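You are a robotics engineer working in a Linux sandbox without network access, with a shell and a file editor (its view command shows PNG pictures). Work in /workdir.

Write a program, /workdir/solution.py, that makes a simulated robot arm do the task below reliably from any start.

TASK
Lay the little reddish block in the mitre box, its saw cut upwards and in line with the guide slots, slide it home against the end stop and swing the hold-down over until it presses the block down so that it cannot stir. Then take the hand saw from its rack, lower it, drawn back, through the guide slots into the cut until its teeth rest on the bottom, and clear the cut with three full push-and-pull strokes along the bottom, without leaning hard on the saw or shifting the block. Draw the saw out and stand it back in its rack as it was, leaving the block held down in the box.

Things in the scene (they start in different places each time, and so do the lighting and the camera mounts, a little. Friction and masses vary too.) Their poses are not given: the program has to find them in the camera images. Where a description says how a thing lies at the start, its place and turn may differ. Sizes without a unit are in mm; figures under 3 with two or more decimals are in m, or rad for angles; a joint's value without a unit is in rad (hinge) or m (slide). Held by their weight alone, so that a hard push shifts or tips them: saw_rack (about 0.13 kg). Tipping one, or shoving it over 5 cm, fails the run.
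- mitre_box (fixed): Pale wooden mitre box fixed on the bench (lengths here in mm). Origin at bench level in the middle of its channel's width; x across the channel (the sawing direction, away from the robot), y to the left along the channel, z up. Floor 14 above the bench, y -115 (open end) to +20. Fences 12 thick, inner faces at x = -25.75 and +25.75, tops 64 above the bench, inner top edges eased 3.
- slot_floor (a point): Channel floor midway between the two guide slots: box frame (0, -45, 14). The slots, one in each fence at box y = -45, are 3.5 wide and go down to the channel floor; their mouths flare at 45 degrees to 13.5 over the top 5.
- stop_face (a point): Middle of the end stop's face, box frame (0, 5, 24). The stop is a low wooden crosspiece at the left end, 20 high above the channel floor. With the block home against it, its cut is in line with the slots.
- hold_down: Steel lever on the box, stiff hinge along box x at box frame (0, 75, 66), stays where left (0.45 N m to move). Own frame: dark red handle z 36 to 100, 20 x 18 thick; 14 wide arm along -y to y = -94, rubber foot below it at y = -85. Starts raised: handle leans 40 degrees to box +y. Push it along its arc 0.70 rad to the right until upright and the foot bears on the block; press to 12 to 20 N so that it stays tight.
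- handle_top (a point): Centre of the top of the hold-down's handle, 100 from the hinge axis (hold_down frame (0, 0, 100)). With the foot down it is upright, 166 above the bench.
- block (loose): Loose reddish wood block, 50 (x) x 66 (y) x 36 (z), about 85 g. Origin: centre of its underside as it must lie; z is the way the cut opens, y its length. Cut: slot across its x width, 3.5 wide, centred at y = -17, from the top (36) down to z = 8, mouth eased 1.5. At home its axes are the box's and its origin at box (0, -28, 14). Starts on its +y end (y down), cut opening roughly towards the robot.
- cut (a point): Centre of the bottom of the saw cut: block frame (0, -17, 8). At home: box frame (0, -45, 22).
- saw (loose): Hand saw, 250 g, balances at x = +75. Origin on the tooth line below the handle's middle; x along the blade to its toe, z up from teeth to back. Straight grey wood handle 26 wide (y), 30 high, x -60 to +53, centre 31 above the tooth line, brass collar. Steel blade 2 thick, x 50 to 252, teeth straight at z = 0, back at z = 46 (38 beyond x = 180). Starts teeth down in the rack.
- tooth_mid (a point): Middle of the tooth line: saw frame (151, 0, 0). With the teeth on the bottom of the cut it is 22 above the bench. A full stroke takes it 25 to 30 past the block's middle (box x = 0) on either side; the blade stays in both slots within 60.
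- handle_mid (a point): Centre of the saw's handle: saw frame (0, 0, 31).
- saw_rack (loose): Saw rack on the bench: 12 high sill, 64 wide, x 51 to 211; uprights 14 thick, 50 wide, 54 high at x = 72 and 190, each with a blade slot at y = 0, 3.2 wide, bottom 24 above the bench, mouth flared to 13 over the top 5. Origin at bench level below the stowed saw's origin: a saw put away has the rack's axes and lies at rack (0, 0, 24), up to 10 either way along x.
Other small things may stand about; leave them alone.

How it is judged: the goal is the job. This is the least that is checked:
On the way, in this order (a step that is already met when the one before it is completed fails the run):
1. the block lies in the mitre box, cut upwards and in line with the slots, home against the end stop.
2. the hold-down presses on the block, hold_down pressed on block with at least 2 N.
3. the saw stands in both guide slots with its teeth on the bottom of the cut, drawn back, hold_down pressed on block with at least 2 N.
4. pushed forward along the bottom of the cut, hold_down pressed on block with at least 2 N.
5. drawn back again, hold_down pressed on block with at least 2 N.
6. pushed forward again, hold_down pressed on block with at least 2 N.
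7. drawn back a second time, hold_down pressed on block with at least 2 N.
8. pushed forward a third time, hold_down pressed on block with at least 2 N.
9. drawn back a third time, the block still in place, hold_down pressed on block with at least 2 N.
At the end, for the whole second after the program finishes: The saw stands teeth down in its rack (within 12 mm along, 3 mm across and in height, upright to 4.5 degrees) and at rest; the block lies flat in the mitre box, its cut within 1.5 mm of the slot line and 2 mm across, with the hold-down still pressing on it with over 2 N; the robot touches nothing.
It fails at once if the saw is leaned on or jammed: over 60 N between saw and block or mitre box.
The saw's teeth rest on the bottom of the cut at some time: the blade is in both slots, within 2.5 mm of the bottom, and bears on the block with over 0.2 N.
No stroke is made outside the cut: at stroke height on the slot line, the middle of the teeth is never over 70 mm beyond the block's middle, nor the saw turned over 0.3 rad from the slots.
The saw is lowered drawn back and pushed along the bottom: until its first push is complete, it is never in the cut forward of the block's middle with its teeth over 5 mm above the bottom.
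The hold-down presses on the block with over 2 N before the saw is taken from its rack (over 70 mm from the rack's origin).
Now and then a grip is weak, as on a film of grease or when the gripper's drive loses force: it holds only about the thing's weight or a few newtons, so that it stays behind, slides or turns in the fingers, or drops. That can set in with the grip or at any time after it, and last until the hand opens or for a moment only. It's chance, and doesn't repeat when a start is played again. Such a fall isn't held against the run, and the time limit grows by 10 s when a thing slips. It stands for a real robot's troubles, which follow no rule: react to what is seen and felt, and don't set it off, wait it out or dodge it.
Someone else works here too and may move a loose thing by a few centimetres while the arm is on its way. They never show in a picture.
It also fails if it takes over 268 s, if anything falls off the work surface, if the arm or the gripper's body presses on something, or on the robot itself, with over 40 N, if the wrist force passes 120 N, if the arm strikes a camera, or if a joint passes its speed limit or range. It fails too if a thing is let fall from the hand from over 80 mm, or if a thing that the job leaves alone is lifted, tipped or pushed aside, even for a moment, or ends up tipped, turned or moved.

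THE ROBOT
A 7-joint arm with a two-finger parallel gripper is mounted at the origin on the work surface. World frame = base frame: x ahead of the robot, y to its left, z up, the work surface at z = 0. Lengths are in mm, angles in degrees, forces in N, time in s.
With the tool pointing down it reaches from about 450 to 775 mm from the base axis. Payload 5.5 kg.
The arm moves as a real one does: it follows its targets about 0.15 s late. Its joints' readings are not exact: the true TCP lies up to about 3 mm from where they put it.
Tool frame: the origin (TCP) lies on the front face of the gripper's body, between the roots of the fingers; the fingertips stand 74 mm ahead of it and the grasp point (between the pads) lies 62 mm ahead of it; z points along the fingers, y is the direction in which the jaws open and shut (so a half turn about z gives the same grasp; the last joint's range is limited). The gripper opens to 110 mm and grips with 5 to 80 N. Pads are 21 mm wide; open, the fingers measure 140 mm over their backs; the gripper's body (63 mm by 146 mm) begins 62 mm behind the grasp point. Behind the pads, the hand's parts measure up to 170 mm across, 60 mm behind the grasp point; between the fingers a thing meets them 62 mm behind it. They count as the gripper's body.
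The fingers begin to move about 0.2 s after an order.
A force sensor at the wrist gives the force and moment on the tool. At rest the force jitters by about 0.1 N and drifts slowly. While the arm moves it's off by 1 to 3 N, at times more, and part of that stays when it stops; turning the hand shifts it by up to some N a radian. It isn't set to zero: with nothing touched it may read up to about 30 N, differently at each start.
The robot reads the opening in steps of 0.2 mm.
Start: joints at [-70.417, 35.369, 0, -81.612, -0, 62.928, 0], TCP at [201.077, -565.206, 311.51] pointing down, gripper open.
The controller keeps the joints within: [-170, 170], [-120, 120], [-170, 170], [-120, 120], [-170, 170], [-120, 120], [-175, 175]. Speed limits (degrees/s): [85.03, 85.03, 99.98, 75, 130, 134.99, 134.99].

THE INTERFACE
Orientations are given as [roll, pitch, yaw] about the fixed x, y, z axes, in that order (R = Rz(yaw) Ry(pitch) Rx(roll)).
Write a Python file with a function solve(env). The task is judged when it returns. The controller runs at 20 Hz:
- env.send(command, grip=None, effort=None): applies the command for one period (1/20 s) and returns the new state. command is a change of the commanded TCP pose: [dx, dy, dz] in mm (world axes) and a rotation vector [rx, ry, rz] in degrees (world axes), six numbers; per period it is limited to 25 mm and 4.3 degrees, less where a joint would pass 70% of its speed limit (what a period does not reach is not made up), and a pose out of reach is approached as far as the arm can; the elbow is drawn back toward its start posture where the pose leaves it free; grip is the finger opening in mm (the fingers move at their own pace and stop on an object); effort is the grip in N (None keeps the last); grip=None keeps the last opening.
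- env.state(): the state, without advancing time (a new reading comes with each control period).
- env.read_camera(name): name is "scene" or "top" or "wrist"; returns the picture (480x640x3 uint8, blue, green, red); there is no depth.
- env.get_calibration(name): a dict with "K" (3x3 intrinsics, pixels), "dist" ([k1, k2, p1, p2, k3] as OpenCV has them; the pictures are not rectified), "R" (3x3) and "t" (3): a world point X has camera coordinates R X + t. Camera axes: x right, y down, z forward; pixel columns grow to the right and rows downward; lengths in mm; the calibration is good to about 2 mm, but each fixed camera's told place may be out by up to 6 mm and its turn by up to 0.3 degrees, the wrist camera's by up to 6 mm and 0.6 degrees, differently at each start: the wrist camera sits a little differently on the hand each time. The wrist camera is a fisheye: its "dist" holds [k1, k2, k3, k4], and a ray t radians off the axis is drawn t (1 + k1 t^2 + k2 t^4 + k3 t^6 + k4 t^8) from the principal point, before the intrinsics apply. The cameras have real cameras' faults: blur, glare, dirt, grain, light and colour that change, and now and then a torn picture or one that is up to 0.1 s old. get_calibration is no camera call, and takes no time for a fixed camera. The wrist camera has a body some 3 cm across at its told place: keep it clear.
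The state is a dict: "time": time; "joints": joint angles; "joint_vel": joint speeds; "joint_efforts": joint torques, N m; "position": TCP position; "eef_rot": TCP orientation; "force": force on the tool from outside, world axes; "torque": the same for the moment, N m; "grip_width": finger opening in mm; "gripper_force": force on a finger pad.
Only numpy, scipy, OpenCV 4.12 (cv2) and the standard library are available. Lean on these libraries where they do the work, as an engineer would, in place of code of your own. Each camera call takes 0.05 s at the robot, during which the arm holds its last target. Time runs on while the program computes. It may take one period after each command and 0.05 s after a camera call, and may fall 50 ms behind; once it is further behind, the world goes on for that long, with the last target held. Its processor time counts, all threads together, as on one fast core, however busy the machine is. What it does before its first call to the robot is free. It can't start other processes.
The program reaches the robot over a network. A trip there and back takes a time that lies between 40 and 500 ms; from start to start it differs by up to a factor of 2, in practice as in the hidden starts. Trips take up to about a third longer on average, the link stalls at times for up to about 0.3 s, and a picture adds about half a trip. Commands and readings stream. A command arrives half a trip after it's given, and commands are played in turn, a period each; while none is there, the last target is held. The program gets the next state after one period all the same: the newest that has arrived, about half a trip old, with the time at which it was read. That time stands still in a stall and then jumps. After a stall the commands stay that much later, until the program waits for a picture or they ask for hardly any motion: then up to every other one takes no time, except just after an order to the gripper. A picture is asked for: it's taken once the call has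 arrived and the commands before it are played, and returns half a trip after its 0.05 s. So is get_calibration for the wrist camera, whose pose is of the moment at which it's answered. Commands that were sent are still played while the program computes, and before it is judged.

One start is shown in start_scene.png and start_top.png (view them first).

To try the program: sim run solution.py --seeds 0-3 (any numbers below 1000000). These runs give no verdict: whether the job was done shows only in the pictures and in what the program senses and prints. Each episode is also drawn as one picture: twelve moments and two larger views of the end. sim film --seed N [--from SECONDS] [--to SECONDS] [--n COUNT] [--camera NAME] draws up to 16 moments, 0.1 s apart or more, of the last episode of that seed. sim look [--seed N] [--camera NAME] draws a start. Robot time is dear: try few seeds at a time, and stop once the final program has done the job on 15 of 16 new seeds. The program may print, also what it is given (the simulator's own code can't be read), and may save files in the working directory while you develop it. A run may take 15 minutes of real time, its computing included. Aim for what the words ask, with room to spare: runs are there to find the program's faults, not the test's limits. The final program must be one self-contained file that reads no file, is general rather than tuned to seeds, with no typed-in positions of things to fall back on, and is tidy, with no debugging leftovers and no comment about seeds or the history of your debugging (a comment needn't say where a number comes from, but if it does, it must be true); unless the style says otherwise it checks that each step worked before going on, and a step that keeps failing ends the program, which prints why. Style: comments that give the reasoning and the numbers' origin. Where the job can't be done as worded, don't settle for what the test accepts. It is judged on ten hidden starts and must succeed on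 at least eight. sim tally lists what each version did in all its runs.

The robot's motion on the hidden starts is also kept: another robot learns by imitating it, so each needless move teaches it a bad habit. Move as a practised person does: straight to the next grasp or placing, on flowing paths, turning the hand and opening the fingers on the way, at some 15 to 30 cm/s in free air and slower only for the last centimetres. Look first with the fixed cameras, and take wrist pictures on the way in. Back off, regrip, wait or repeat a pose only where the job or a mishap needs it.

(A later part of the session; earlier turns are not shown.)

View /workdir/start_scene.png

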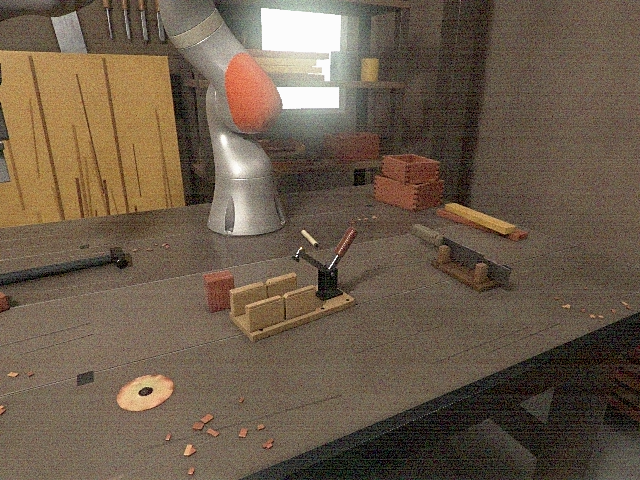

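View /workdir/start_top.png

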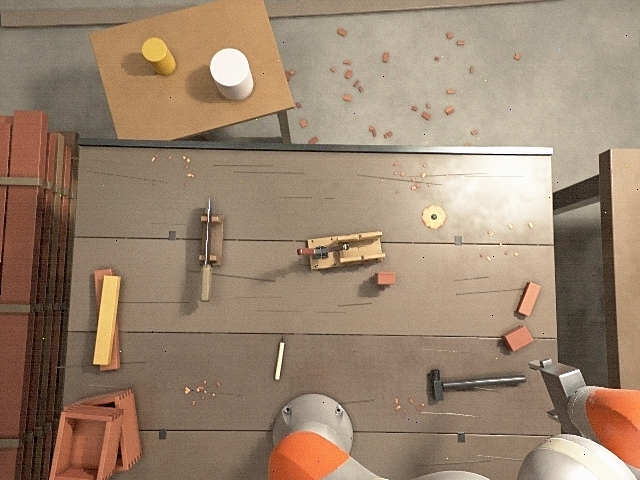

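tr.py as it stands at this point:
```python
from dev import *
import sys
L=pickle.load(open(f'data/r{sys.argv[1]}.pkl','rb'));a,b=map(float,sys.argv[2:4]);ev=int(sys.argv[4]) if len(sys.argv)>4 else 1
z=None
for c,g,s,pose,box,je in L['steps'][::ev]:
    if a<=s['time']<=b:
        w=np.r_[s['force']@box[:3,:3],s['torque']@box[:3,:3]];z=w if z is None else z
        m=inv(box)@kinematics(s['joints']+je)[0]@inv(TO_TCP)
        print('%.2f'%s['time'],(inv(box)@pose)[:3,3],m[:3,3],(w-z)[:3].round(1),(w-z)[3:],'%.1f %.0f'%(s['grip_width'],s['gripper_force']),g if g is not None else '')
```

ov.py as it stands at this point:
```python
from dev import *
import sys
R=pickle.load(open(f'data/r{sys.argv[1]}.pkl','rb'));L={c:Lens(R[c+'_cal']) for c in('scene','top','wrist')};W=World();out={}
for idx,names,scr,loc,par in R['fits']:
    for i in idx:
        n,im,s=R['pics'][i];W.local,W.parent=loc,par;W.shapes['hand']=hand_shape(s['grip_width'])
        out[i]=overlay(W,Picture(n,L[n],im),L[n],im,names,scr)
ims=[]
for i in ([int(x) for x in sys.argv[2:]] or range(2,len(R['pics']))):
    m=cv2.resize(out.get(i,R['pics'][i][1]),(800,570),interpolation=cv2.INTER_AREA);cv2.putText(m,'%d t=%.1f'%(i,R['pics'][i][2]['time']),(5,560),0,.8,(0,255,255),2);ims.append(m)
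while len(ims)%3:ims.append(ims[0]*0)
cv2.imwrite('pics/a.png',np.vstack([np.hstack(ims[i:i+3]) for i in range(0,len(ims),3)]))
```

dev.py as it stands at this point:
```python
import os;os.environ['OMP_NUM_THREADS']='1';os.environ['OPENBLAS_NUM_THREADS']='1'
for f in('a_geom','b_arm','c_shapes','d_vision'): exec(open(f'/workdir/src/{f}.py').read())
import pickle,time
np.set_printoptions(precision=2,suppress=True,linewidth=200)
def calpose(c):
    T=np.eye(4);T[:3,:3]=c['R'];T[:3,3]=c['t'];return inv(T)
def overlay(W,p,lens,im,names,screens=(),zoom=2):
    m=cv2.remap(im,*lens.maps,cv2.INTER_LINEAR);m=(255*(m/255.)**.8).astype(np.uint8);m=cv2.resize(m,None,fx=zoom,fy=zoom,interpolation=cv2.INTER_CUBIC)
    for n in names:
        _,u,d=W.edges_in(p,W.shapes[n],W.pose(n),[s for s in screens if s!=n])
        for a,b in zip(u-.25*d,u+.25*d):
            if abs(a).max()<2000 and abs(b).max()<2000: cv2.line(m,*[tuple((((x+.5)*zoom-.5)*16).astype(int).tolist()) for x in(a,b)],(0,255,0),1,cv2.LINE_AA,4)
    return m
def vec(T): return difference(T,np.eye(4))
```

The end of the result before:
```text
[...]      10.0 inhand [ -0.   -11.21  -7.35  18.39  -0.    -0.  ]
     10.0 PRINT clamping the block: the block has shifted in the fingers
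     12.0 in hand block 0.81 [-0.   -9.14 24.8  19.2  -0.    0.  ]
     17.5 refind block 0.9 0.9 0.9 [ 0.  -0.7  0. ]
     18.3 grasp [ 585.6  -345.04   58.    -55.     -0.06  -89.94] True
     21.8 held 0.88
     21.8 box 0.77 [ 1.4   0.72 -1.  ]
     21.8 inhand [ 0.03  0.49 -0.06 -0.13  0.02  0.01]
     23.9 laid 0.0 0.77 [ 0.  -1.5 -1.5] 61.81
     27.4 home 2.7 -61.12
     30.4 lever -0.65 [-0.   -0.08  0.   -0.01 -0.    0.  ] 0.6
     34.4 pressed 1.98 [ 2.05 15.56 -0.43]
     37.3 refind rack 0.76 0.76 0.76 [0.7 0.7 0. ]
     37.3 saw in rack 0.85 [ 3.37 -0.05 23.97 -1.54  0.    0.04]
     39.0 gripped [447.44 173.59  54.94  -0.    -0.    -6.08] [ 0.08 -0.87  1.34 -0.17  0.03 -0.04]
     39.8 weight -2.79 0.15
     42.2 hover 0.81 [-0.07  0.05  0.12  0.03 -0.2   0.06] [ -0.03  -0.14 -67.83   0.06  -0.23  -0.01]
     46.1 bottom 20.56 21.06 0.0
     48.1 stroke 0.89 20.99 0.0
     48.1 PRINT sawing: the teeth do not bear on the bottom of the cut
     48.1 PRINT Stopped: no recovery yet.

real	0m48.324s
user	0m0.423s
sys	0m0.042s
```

```bash
cd /workdir; python3 tr.py 0 31.3 35.3 2; echo; python3 tr.py 3 42.3 48.2 3; echo;  python3 tr.py 2 36.3 41 3; python3 ov.py 3 2 3 4 5 8 9; cp pics/a.png pics/b.png; sim film --seed 0 --from 32 --to 35.5 --n 16
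```

View /workdir/pics/b.png

```text
31.34 [-233.64  362.22   55.16] [-233.67  362.22   55.18] [0. 0. 0.] [0. 0. 0.] 30.8 0 
31.43 [-233.64  362.22   55.16] [-233.62  362.19   55.17] [-0.1 -0.7  0.8] [-0.13  0.01 -0.04] 25.7 80 
31.52 [-233.64  362.22   55.16] [-233.66  362.24   55.17] [-0.  -0.6  0.8] [-0.14  0.01 -0.02] 25.7 80 
31.63 [-233.64  362.22   55.43] [-233.63  362.19   55.16] [ 0.  -0.6  0.9] [-0.14  0.01 -0.04] 25.7 80 
31.73 [-233.64  362.22   56.98] [-233.67  362.18   55.15] [ 0.1 -0.5  1.2] [-0.13  0.01 -0.03] 25.7 80 
31.82 [-233.63  362.22   60.43] [-233.67  362.2    55.15] [ 0.  -0.5  1.1] [-0.15  0.02 -0.02] 25.7 80 
31.82 [-233.63  362.21   65.16] [-233.67  362.2    55.15] [ 0.  -0.5  1.1] [-0.15  0.02 -0.02] 25.7 80 
32.05 [-233.63  362.21   70.16] [-233.74  362.16   55.5 ] [-0.   0.2 -2.9] [-0.04  0.15 -0.01] 25.7 80 
32.15 [-233.63  362.21   75.97] [-233.78  362.14   56.83] [-0.   0.1 -2.6] [-0.04  0.16  0.  ] 25.7 80 
32.23 [-233.51  361.52   85.39] [-233.82  362.13   58.86] [-0.2  0.2 -3.4] [-0.03  0.18 -0.02] 25.7 80 
32.35 [-232.51  356.12   98.96] [-233.76  362.15   63.49] [-0.5  0.  -3.3] [-0.01  0.17 -0.01] 25.7 80 
32.45 [-229.85  341.71  113.38] [-233.77  362.17   68.22] [-0.3  0.1 -3.1] [-0.04  0.15  0.01] 25.7 80 
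32.52 [-225.76  319.54  126.04] [-233.75  362.1    72.33] [ 0.1  0.2 -2.4] [-0.    0.05  0.02] 25.7 56 
32.65 [-221.17  294.68  137.81] [-233.63  361.38   82.37] [-0.5  0.2 -4.3] [0.04 0.33 0.01] 25.7 80 
32.75 [-216.56  269.67  149.53] [-232.88  357.07   94.22] [-0.   2.5 -2.3] [0.19 0.25 0.07] 25.7 80 
32.84 [-211.95  244.67  161.25] [-230.85  346.96  106.71] [-0.3  1.5 -2.5] [ 0.1   0.17 -0.01] 25.7 80 
32.94 [-207.33  219.66  172.97] [-227.32  328.66  119.83] [-0.4  0.9 -3.2] [0.05 0.18 0.01] 25.7 80 
33.04 [-202.72  194.65  184.69] [-222.95  305.83  132.11] [ 0.1  0.7 -3.3] [-0.    0.16  0.01] 25.7 80 
33.15 [-198.11  169.65  196.41] [-217.95  279.32  144.99] [ 1.8  1.2 -3.2] [-0.02  0.15  0.03] 25.7 80 
33.23 [-193.47  144.54  207.7 ] [-214.54  260.71  153.8 ] [ 1.9  1.2 -3.4] [-0.02  0.16  0.  ] 25.7 80 
33.35 [-188.74  118.9   216.47] [-208.76  229.5   168.47] [ 1.9 -0.6 -2.1] [-0.01  0.17 -0.01] 25.7 80 
33.45 [-183.84   92.33  220.92] [-204.16  204.52  180.16] [-0.6  1.6 -2.8] [-0.01  0.16  0.01] 25.7 80 
33.55 [-178.89   65.49  220.99] [-199.55  179.54  191.83] [-0.1 -0.4 -2.2] [-0.01  0.15  0.01] 25.7 80 
33.63 [-174.34   40.85  214.9 ] [-195.69  158.65  201.28] [ 1.3  0.8 -2.4] [ 0.    0.15 -0.01] 25.7 80 
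33.75 [-170.5    20.04  200.6 ] [-190.16  128.92  212.41] [ 0.9  0.1 -3.1] [ 0.02  0.14 -0.01] 25.7 80 
33.85 [-167.18    2.04  180.36] [-185.35  102.7   218.24] [ 1.9 -0.7 -0.7] [-0.    0.16 -0.01] 25.7 80 
33.94 [-164.01  -15.16  158.7 ] [-180.8    78.44  219.89] [ 1.2  0.2 -0.5] [-0.01  0.13 -0.01] 25.7 80 
34.04 [-161.17  -30.54  139.27] [-176.56   54.2   216.34] [-6.8 16.3  4.4] [4.02 1.28 2.95] 27.1 86 
34.15 [-159.3   -40.64  126.51] [-172.21   30.55  204.52] [-11.1  17.7   7.4] [4.69 1.5  3.77] 30.6 96 
34.24 [-158.59  -44.5   121.64] [-168.81   13.08  188.84] [-8.8 23.2  7.6] [5.63 0.56 4.36] 33.9 104 
34.32 [-158.5  -45.   121. ] [-165.81    0.01  174.  ] [-5.8 30.   7.7] [ 6.89 -0.21  5.36] 36.5 115 
34.42 [-158.5  -45.   121. ] [-162.78  -17.36  152.3 ] [-10.8  32.3   7.8] [6.99 0.08 5.98] 40.4 122 
34.53 [-158.5  -45.   121. ] [-160.81  -30.79  135.05] [-17.   37.    8.2] [6.82 1.03 6.44] 43.7 126 
34.65 [-158.5  -45.   121. ] [-159.77  -38.63  125.12] [-17.4  42.5  11.8] [8.63 0.67 8.68] 45.5 153 
34.75 [-158.5  -45.   121. ] [-159.52  -40.71  122.09] [-18.6  44.   12.8] [8.78 0.82 8.95] 45.9 155 

42.42 [-158.45  -44.87  112.53] [-158.49  -44.84  120.94] [0. 0. 0.] [0. 0. 0.] 25.7 80 
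42.57 [-158.56  -44.94  100.02] [-158.44  -44.82  119.67] [-0.1  0.2  0.9] [ 0.02  0.   -0.03] 25.7 80 
42.71 [-158.57  -44.95   94.57] [-158.48  -44.85  111.78] [-0.4 -0.4  0.2] [-0.    0.   -0.01] 25.7 80 
42.87 [-158.57  -44.95   90.07] [-158.73  -44.9   100.97] [-0.3  0.1 -1.7] [ 0.01  0.02 -0.01] 25.7 80 
42.98 [-158.57  -44.95   85.57] [-158.75  -44.87   96.36] [ 0.1  0.3 -0.8] [-0.    0.01 -0.03] 25.7 80 
43.16 [-158.57  -44.95   81.07] [-158.72  -44.89   90.65] [0.1 0.4 0. ] [ 0.01  0.01 -0.02] 25.7 80 
43.31 [-158.57  -44.95   76.29] [-158.71  -44.94   86.16] [-0.2  0.1  0.3] [-0.04  0.02 -0.07] 25.7 80 
43.47 [-158.57  -44.95   70.05] [-158.72  -44.96   81.41] [-0.3 -0.3  0.2] [-0.03 -0.01 -0.09] 25.7 80 
43.60 [-158.57  -44.95   63.3 ] [-158.69  -44.95   77.12] [ 0.5 -0.1  0. ] [-0.04 -0.   -0.09] 25.7 80 
43.75 [-158.57  -44.95   57.  ] [-158.71  -44.96   71.22] [-0.1 -0.1  0.2] [-0.06 -0.02 -0.06] 25.7 80 
43.92 [-158.57  -44.95   54.66] [-158.68  -44.94   63.86] [-0.3  0.2 -0.2] [-0.04 -0.01 -0.1 ] 25.7 80 
44.06 [-158.57  -44.95   54.55] [-158.76  -44.95   58.13] [-0.3  0.2 -1. ] [-0.04  0.01 -0.08] 25.7 80 
44.18 [-158.57  -44.95   54.34] [-158.79  -45.     55.42] [-0.  -0.1 -0.8] [-0.06 -0.04 -0.12] 25.7 80 
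44.35 [-158.57  -44.95   54.13] [-158.72  -45.01   54.58] [ 0.1  0.  -0.2] [-0.09 -0.03 -0.13] 25.7 80 
44.51 [-158.57  -44.95   53.92] [-158.73  -44.98   54.29] [-0.  -0.4 -0.1] [-0.1  -0.03 -0.12] 25.7 80 
44.67 [-158.57  -44.95   53.71] [-158.73  -45.01   54.07] [-0.1 -0.2 -0.3] [-0.11 -0.05 -0.13] 25.7 80 
44.81 [-158.57  -44.95   53.5 ] [-158.67  -44.97   53.89] [ 0.4 -0.2 -0.3] [-0.09 -0.04 -0.11] 25.7 80 
44.97 [-158.57  -44.95   53.29] [-158.7   -45.01   53.66] [-0.2 -0.3 -0.3] [-0.08 -0.04 -0.12] 25.7 80 
45.11 [-158.57  -44.95   53.08] [-158.69  -44.99   53.45] [-0.  -0.4 -0.3] [-0.1  -0.05 -0.11] 25.7 80 
45.27 [-158.57  -44.95   52.87] [-158.66  -45.     53.27] [-0.1 -0.4 -0.4] [-0.1  -0.04 -0.12] 25.7 80 
45.41 [-158.57  -44.95   52.66] [-158.68  -45.     53.05] [-0.1 -0.2 -0.2] [-0.1  -0.03 -0.13] 25.7 80 
45.56 [-158.57  -44.95   52.45] [-158.71  -44.91   52.82] [-0.2 -0.2 -0.2] [-0.09 -0.05 -0.14] 25.7 80 
45.71 [-158.57  -44.95   52.24] [-158.72  -45.01   52.61] [-0.1 -0.1 -0.2] [-0.09 -0.05 -0.13] 25.7 80 
45.86 [-158.57  -44.95   52.03] [-158.72  -44.97   52.41] [-0.4 -0.3  0. ] [-0.08 -0.06 -0.13] 25.7 80 
46.02 [-158.57  -44.95   51.82] [-158.71  -44.97   52.2 ] [-0.8 -0.1  1.1] [-0.08 -0.03 -0.15] 25.7 80 
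46.15 [-159.05  -44.95   51.68] [-158.76  -45.     52.03] [-1.9 -0.3  2.1] [-0.08  0.04 -0.12] 25.7 80 
46.32 [-153.99  -44.95   51.66] [-158.75  -44.92   51.82] [-2.7 -0.2  3. ] [-0.08  0.04 -0.11] 25.7 80 
46.46 [-143.93  -44.95   51.65] [-158.6   -45.04   51.71] [-3.3 -0.2  4.1] [-0.07  0.04 -0.08] 25.7 80 
46.62 [-131.07  -44.95   51.67] [-153.98  -44.99   51.67] [-3.8 -0.1  4.8] [-0.05  0.02 -0.04] 25.7 80 
46.76 [-118.21  -44.95   51.7 ] [-145.21  -45.03   51.65] [-4.  -0.   5.9] [-0.04  0.04 -0.06] 25.7 80 
46.91 [-108.16  -44.95   51.76] [-133.    -45.06   51.7 ] [-4.2  0.   6.4] [-0.06  0.11 -0.07] 25.7 80 
47.05 [-103.09  -44.95   51.82] [-121.1   -45.06   51.73] [-4.3 -0.3  8.5] [-0.08  0.19 -0.07] 25.7 80 
47.22 [-104.13  -44.95   51.9 ] [-109.74  -45.09   51.82] [-5.5 -0.1 10.2] [-0.09  0.34 -0.07] 25.7 80 
47.37 [-111.04  -44.95   51.99] [-104.4   -45.03   51.91] [-6.  -0.3 10.2] [-0.11  0.4  -0.09] 25.7 80 
47.51 [-122.32  -44.95   52.1 ] [-104.38  -45.12   52.04] [ 3.6 -0.1  4.5] [-0.08 -1.09 -0.05] 25.7 80 
47.67 [-135.5   -44.95   52.18] [-110.65  -44.99   52.12] [ 2.3 -0.5  3. ] [-0.03 -0.84 -0.06] 25.7 80 
47.81 [-147.72  -44.95   52.17] [-120.68  -44.99   52.16] [ 2.  -0.3  2. ] [-0.04 -0.64 -0.08] 25.7 80 
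47.95 [-156.31  -44.95   52.15] [-132.63  -45.     52.2 ] [1.8 0.1 1.2] [-0.07 -0.44 -0.11] 25.7 80 

36.39 [-158.2   -44.88  119.51] [-158.3   -44.94  120.97] [0. 0. 0.] [0. 0. 0.] 25.7 79 
36.53 [-158.78  -44.85  107.64] [-158.27  -44.9   120.94] [ 0.  -0.3  0.6] [-0.01  0.    0.02] 25.7 79 
36.67 [-159.16  -44.83   97.46] [-158.29  -44.92  118.81] [-0.4 -0.5  1.9] [ 0.01 -0.04  0.02] 25.7 79 
36.83 [-159.17  -44.83   92.77] [-158.82  -44.93  108.5 ] [ 0.3  0.  -0.3] [-0.02  0.01  0.01] 25.7 79 
36.98 [-159.17  -44.83   88.27] [-159.3   -44.94   99.3 ] [-0.6  0.1 -0.5] [0.02 0.01 0.03] 25.7 79 
37.13 [-159.17  -44.83   83.77] [-159.37  -44.85   93.47] [ 0.5 -0.1  0.1] [0.01 0.   0.01] 25.7 79 
37.27 [-159.17  -44.83   79.26] [-159.38  -44.87   89.12] [0.  0.1 0.1] [-0.01 -0.02  0.02] 25.7 79 
37.42 [-159.17  -44.83   74.12] [-159.34  -44.89   84.87] [-0.8 -0.1  0.2] [-0.01 -0.    0.02] 25.7 79 
37.58 [-159.17  -44.83   67.56] [-159.32  -44.83   80.1 ] [ 0.2 -0.7  0.8] [ 0.01 -0.01  0.01] 25.7 79 
37.59 [-159.17  -44.83   60.81] [-159.36  -44.86   79.58] [-0.  -0.9  0.8] [ 0.01 -0.01 -0.01] 25.7 79 
37.88 [-159.17  -44.83   55.32] [-159.41  -44.82   69.25] [-0.3 -0.7  0. ] [ 0.01 -0.01  0.02] 25.7 79 
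38.02 [-159.17  -44.83   54.18] [-159.33  -44.86   66.96] [-0.  -0.7  1.3] [-0.01 -0.05 -0.  ] 25.7 79 
38.18 [-159.17  -44.83   54.04] [-159.36  -44.84   60.89] [-0.2 -0.3 -0.1] [0.01 0.02 0.01] 25.7 79 
38.33 [-159.17  -44.83   53.83] [-159.43  -44.88   56.  ] [-0.5 -0.3  0.2] [0.01 0.01 0.  ] 25.7 79 
38.48 [-159.17  -44.83   53.62] [-159.42  -44.83   54.4 ] [-0.5 -0.5 -0.1] [ 0.02 -0.    0.04] 25.7 79 
38.64 [-159.17  -44.83   53.41] [-159.31  -44.83   54.01] [-0.7 -0.4  0.5] [ 0.   -0.03  0.  ] 25.7 79 
38.78 [-159.17  -44.83   53.2 ] [-159.3   -44.88   53.81] [-0.7 -0.5  1.1] [-0.03 -0.06  0.  ] 25.7 79 
38.92 [-159.65  -44.83   53.06] [-159.32  -44.84   53.59] [-1.  -0.5  1.4] [-0.03 -0.09  0.  ] 25.7 79 
39.08 [-154.59  -44.83   53.02] [-159.26  -44.88   53.39] [-1.2 -0.4  1.8] [-0.05 -0.11 -0.02] 25.7 79 
39.24 [-144.53  -44.83   52.99] [-159.31  -44.92   53.17] [-0.6 -0.7  2.1] [-0.05 -0.33 -0.05] 25.7 79 
39.38 [-131.67  -44.83   52.97] [-158.22  -44.8    53.04] [-2.3 -0.6  3.3] [ 0.02 -0.06  0.02] 25.7 79 
39.52 [-118.81  -44.83   52.97] [-151.92  -44.87   52.99] [-2.6 -0.3  3. ] [-0.01 -0.05  0.02] 25.7 79 
39.68 [-108.76  -44.83   52.97] [-140.59  -44.88   52.95] [-2.5 -0.7  3.4] [ 0.01 -0.04  0.01] 25.7 79 
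39.83 [-103.7   -44.83   52.97] [-127.91  -44.88   52.87] [-2.2 -0.2  4.3] [-0.02 -0.01  0.01] 25.7 79 
39.98 [-104.73  -44.83   52.99] [-116.04  -44.78   52.86] [-2.5 -0.7  5.1] [-0.    0.01  0.01] 25.7 79 
40.13 [-111.64  -44.83   53.01] [-107.6   -44.8    52.89] [-2.3 -1.   5.4] [-0.    0.03  0.01] 25.7 79 
40.29 [-122.92  -44.83   53.04] [-104.46  -44.84   52.92] [-2.3 -0.7  5.5] [0.02 0.04 0.01] 25.7 79 
40.38 [-136.1   -44.83   53.06] [-105.4   -44.8    53.02] [ 2.2 -0.4  2.7] [-0.01 -0.66  0.03] 25.7 79 
40.58 [-148.32  -44.83   53.04] [-115.15  -44.85   53.06] [ 1.4 -0.7  1.7] [ 0.01 -0.53  0.04] 25.7 79 
40.73 [-156.91  -44.83   53.02] [-126.89  -44.92   53.11] [ 1.1 -0.2  2.7] [-0.01 -0.48  0.02] 25.7 79 
picture: /workdir/pics/part_0_0.png
```

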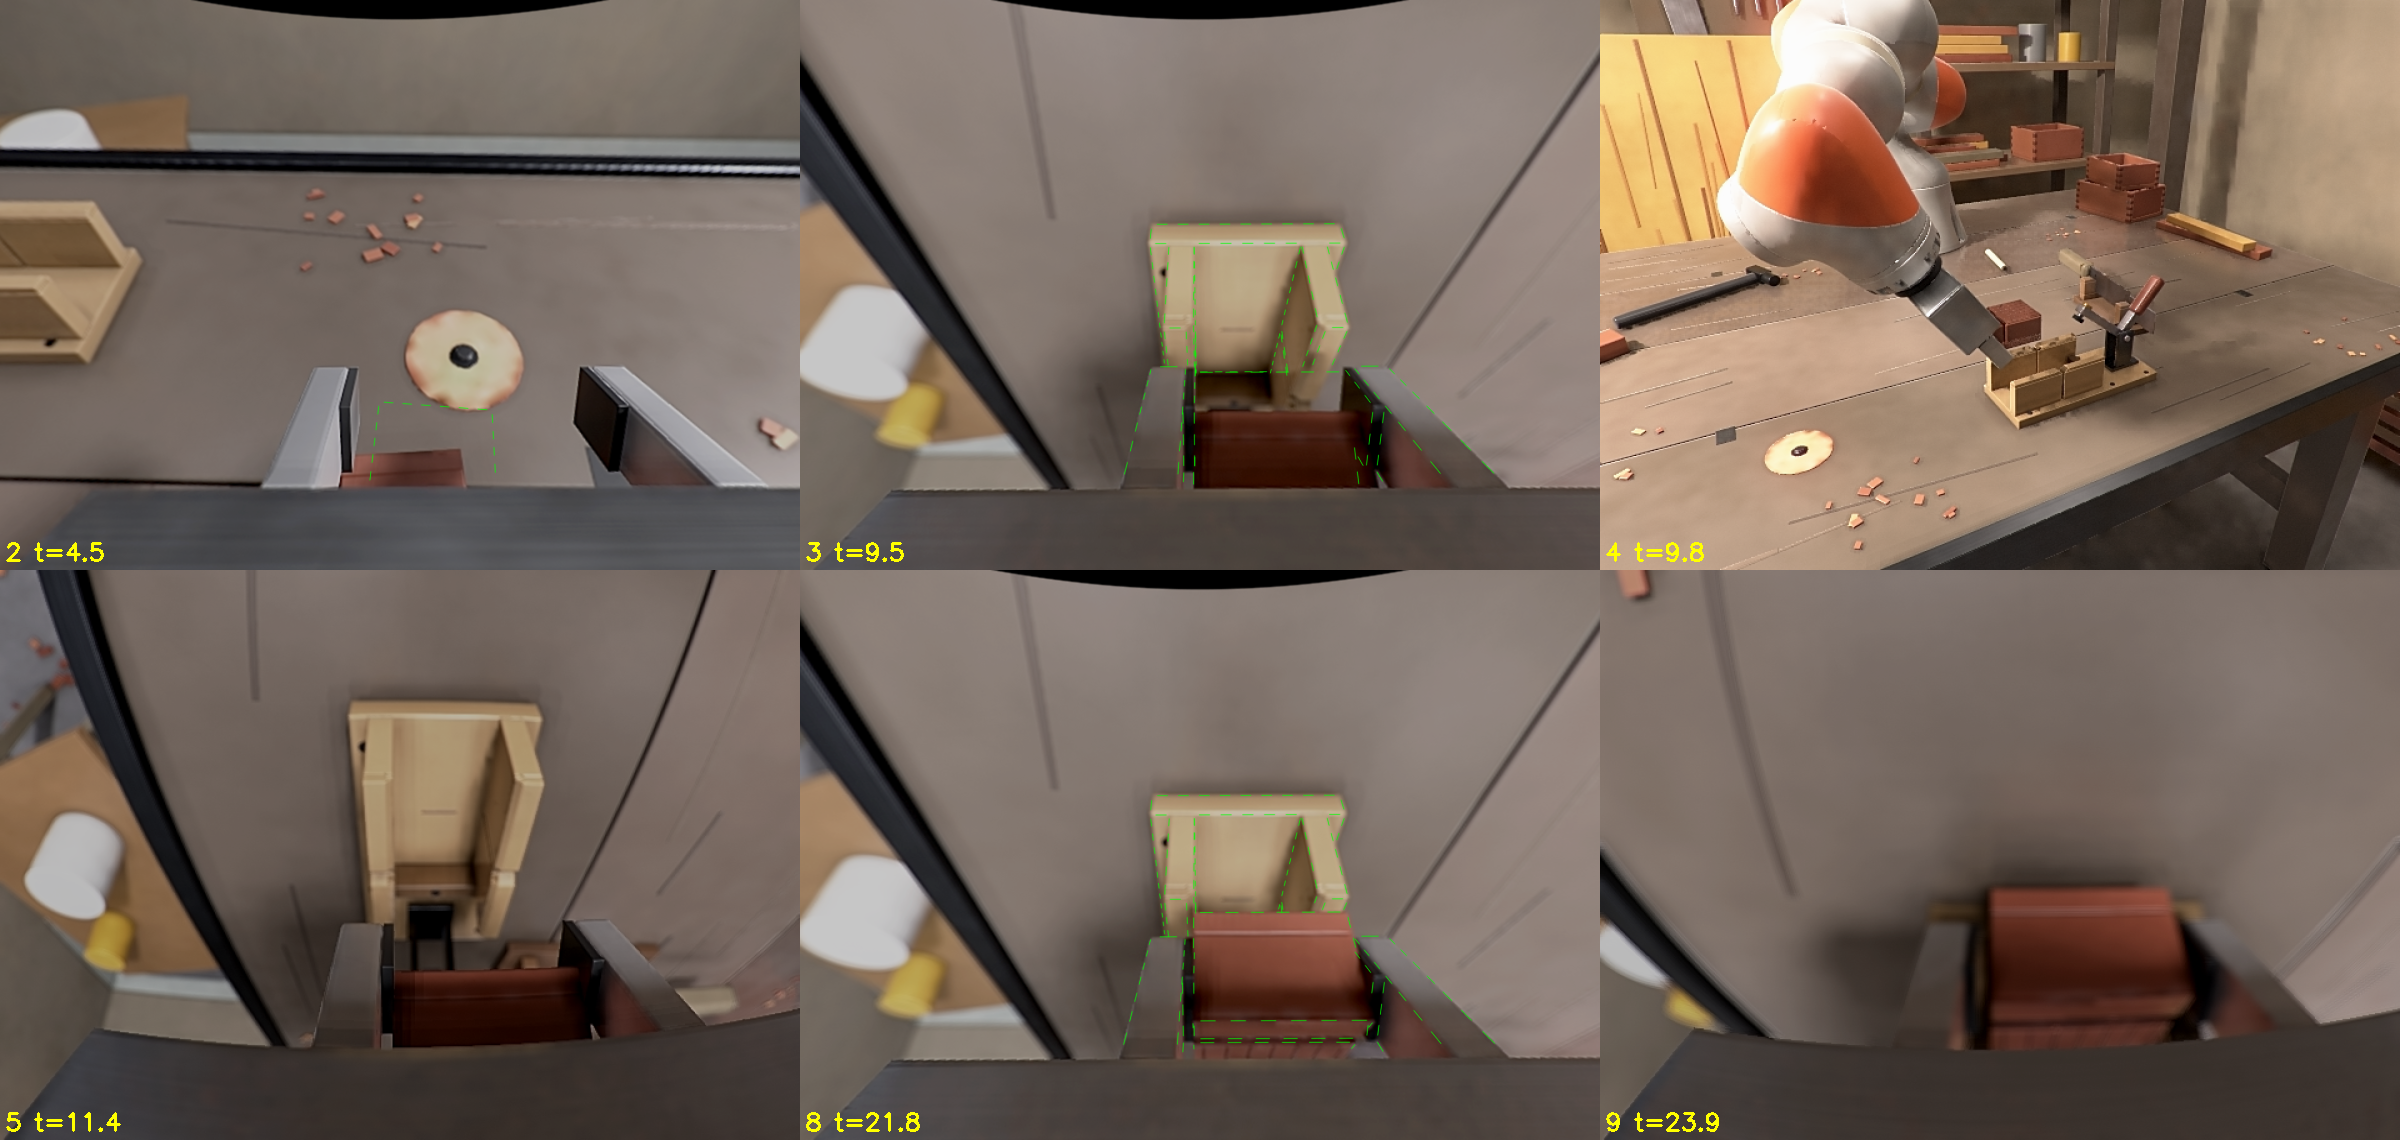

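View /workdir/pics/part_0_0.png

```bash
cd /workdir; python3 tr.py 0 32.3 32.9 1; cat > t5.py <<'E'
from dev import *
import sys
A=[];B=[];S=[]
for s,a,b in((0,32.2,33.95),(1,33.9,36.3),(1,48,50.2),(2,32.8,35.8),(3,39.8,41.9),(4,34.6,37.5),(4,48.3,51.3)):
    st=[x[2] for x in pickle.load(open(f'data/r{s}.pkl','rb'))['steps'] if a<x[2]['time']<b];st=list({x['time']:x for x in st}.values())
    t=np.array([x['time'] for x in st]);K=[kinematics(x['joints']) for x in st];v=np.array([k[1]@x['joint_vel'] for k,x in zip(K,st)])
    R=K[0][0][:3,:3];M=np.array([x['torque']@k[0][:3,1] for k,x in zip(K,st)])
    acc=((v[2:,:3]-v[:-2,:3])/(t[2:]-t[:-2])[:,None])@R/1000
    A.append(acc[:,[0,2]]);B.append(M[2:]-np.median(M));S.append(s)
x=np.linalg.lstsq(np.vstack(A[1:]),np.hstack(B[1:]),rcond=None)[0];print(x.round(3).tolist())
for s,a,b in zip(S,A,B): r=b-a@x;print(s,abs(a).max(0),np.sort(b)[[0,1,-2,-1]].round(3).tolist(),np.sort(r)[[0,1,-2,-1]].round(3).tolist(),r.std().round(3))
for s in range(5):
    st=[x[2] for x in pickle.load(open(f'data/r{s}.pkl','rb'))['steps']]
    print(s,[(b['time'],round(b['gripper_force'])) for a,b in zip(st,st[1:]) if a['gripper_force']>30 and b['gripper_force']<.85*a['gripper_force'] and abs(a['grip_width']-b['grip_width'])<.5])
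E
python3 t5.py; mkdir -p keep; cp data/r3.pkl keep/moved3.pkl; cp data/r0.pkl keep/slip0.pkl
```

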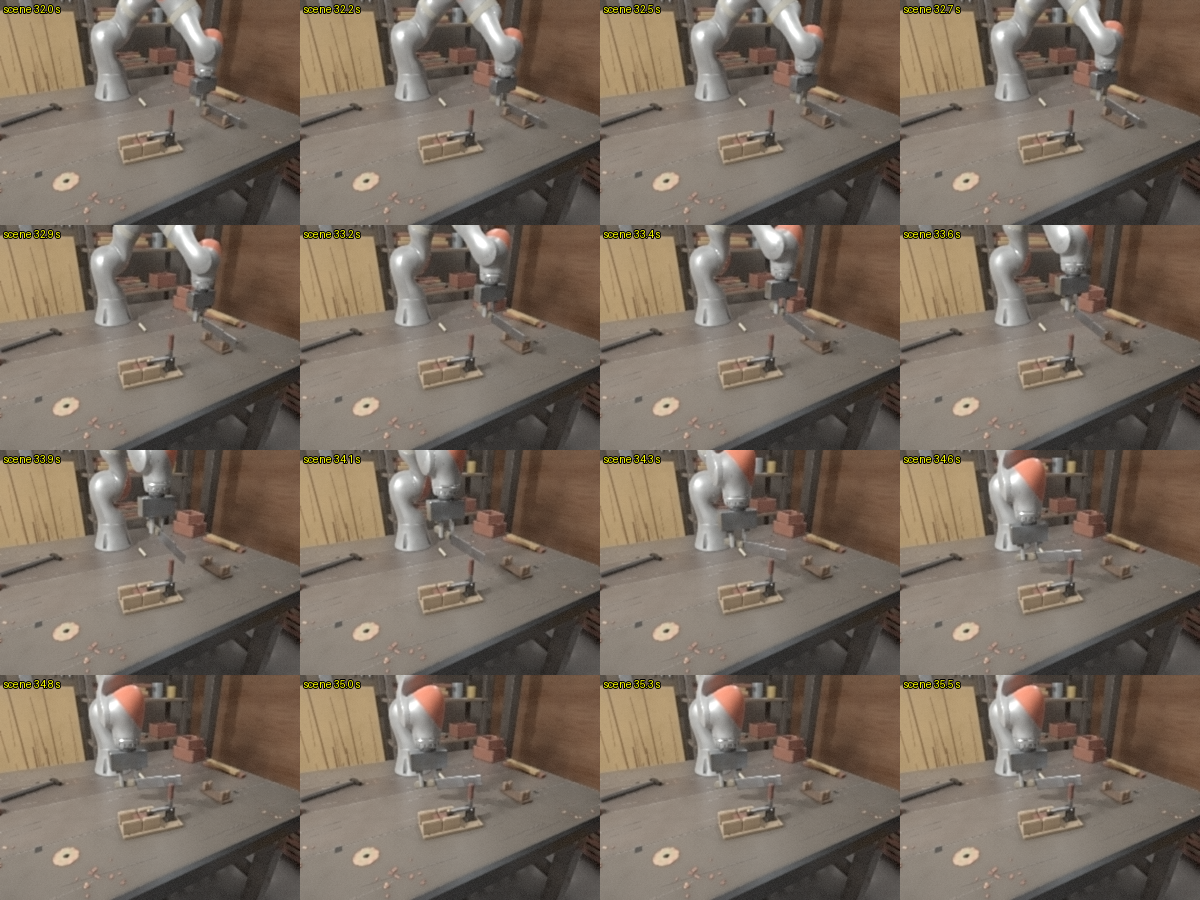

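```text
32.35 [-232.51  356.12   98.96] [-233.76  362.15   63.49] [0. 0. 0.] [0. 0. 0.] 25.7 80 
32.40 [-231.4   350.12  106.31] [-233.79  362.14   65.78] [0.4 0.6 0.5] [-0.01 -0.01  0.01] 25.7 80 
32.45 [-229.85  341.71  113.38] [-233.77  362.17   68.22] [0.2 0.1 0.2] [-0.02 -0.02  0.02] 25.7 80 
32.49 [-227.93  331.29  119.93] [-233.77  362.14   70.4 ] [0.4 1.  0.5] [-0.01 -0.01  0.01] 25.7 80 
32.52 [-225.76  319.54  126.04] [-233.75  362.1    72.33] [0.6 0.1 0.9] [ 0.01 -0.13  0.03] 25.7 56 
32.60 [-223.48  307.18  131.95] [-233.69  361.91   77.69] [ 0.7 -0.4  0.7] [ 0.04 -0.2   0.02] 25.9 41 
32.65 [-221.17  294.68  137.81] [-233.63  361.38   82.37] [-0.   0.2 -1. ] [0.06 0.16 0.02] 25.7 80 
32.70 [-218.87  282.18  143.67] [-233.51  359.9    87.84] [ 0.2  2.5 -0.1] [0.21 0.07 0.07] 25.7 80 
32.75 [-216.56  269.67  149.53] [-232.88  357.07   94.22] [0.5 2.5 1. ] [0.21 0.08 0.07] 25.7 80 
32.80 [-214.25  257.17  155.39] [-231.96  352.4   101.01] [-0.2  2.5  0.5] [0.25 0.08 0.08] 25.7 80 
32.84 [-211.95  244.67  161.25] [-230.85  346.96  106.71] [0.2 1.4 0.8] [ 0.12 -0.    0.  ] 25.7 80 
32.88 [-209.64  232.16  167.11] [-229.52  340.17  112.32] [1.3 1.8 0.6] [ 0.19 -0.02  0.02] 25.7 80 
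[-0.138, -0.024]
0 [0.03 0.47] [-0.202, -0.121, 0.038, 0.151] [-0.208, -0.125, 0.028, 0.146] 0.051
1 [0.15 0.76] [-0.029, -0.025, 0.031, 0.033] [-0.03, -0.027, 0.034, 0.037] 0.014
1 [0.04 0.75] [-0.062, -0.033, 0.115, 0.361] [-0.077, -0.031, 0.105, 0.35] 0.061
2 [0.21 0.71] [-0.029, -0.024, 0.043, 0.045] [-0.019, -0.016, 0.024, 0.025] 0.009
3 [0.27 0.75] [-0.101, -0.041, 0.062, 0.066] [-0.078, -0.028, 0.023, 0.026] 0.018
4 [0.03 0.84] [-0.034, -0.03, 0.028, 0.029] [-0.025, -0.023, 0.018, 0.021] 0.012
4 [0.07 0.85] [-0.04, -0.024, 0.023, 0.032] [-0.035, -0.027, 0.026, 0.033] 0.013
0 [(10.85, 25), (32.525, 56), (32.6, 41)]
1 []
2 []
3 [(6.2, 11), (19.0833, 35)]
4 []
```

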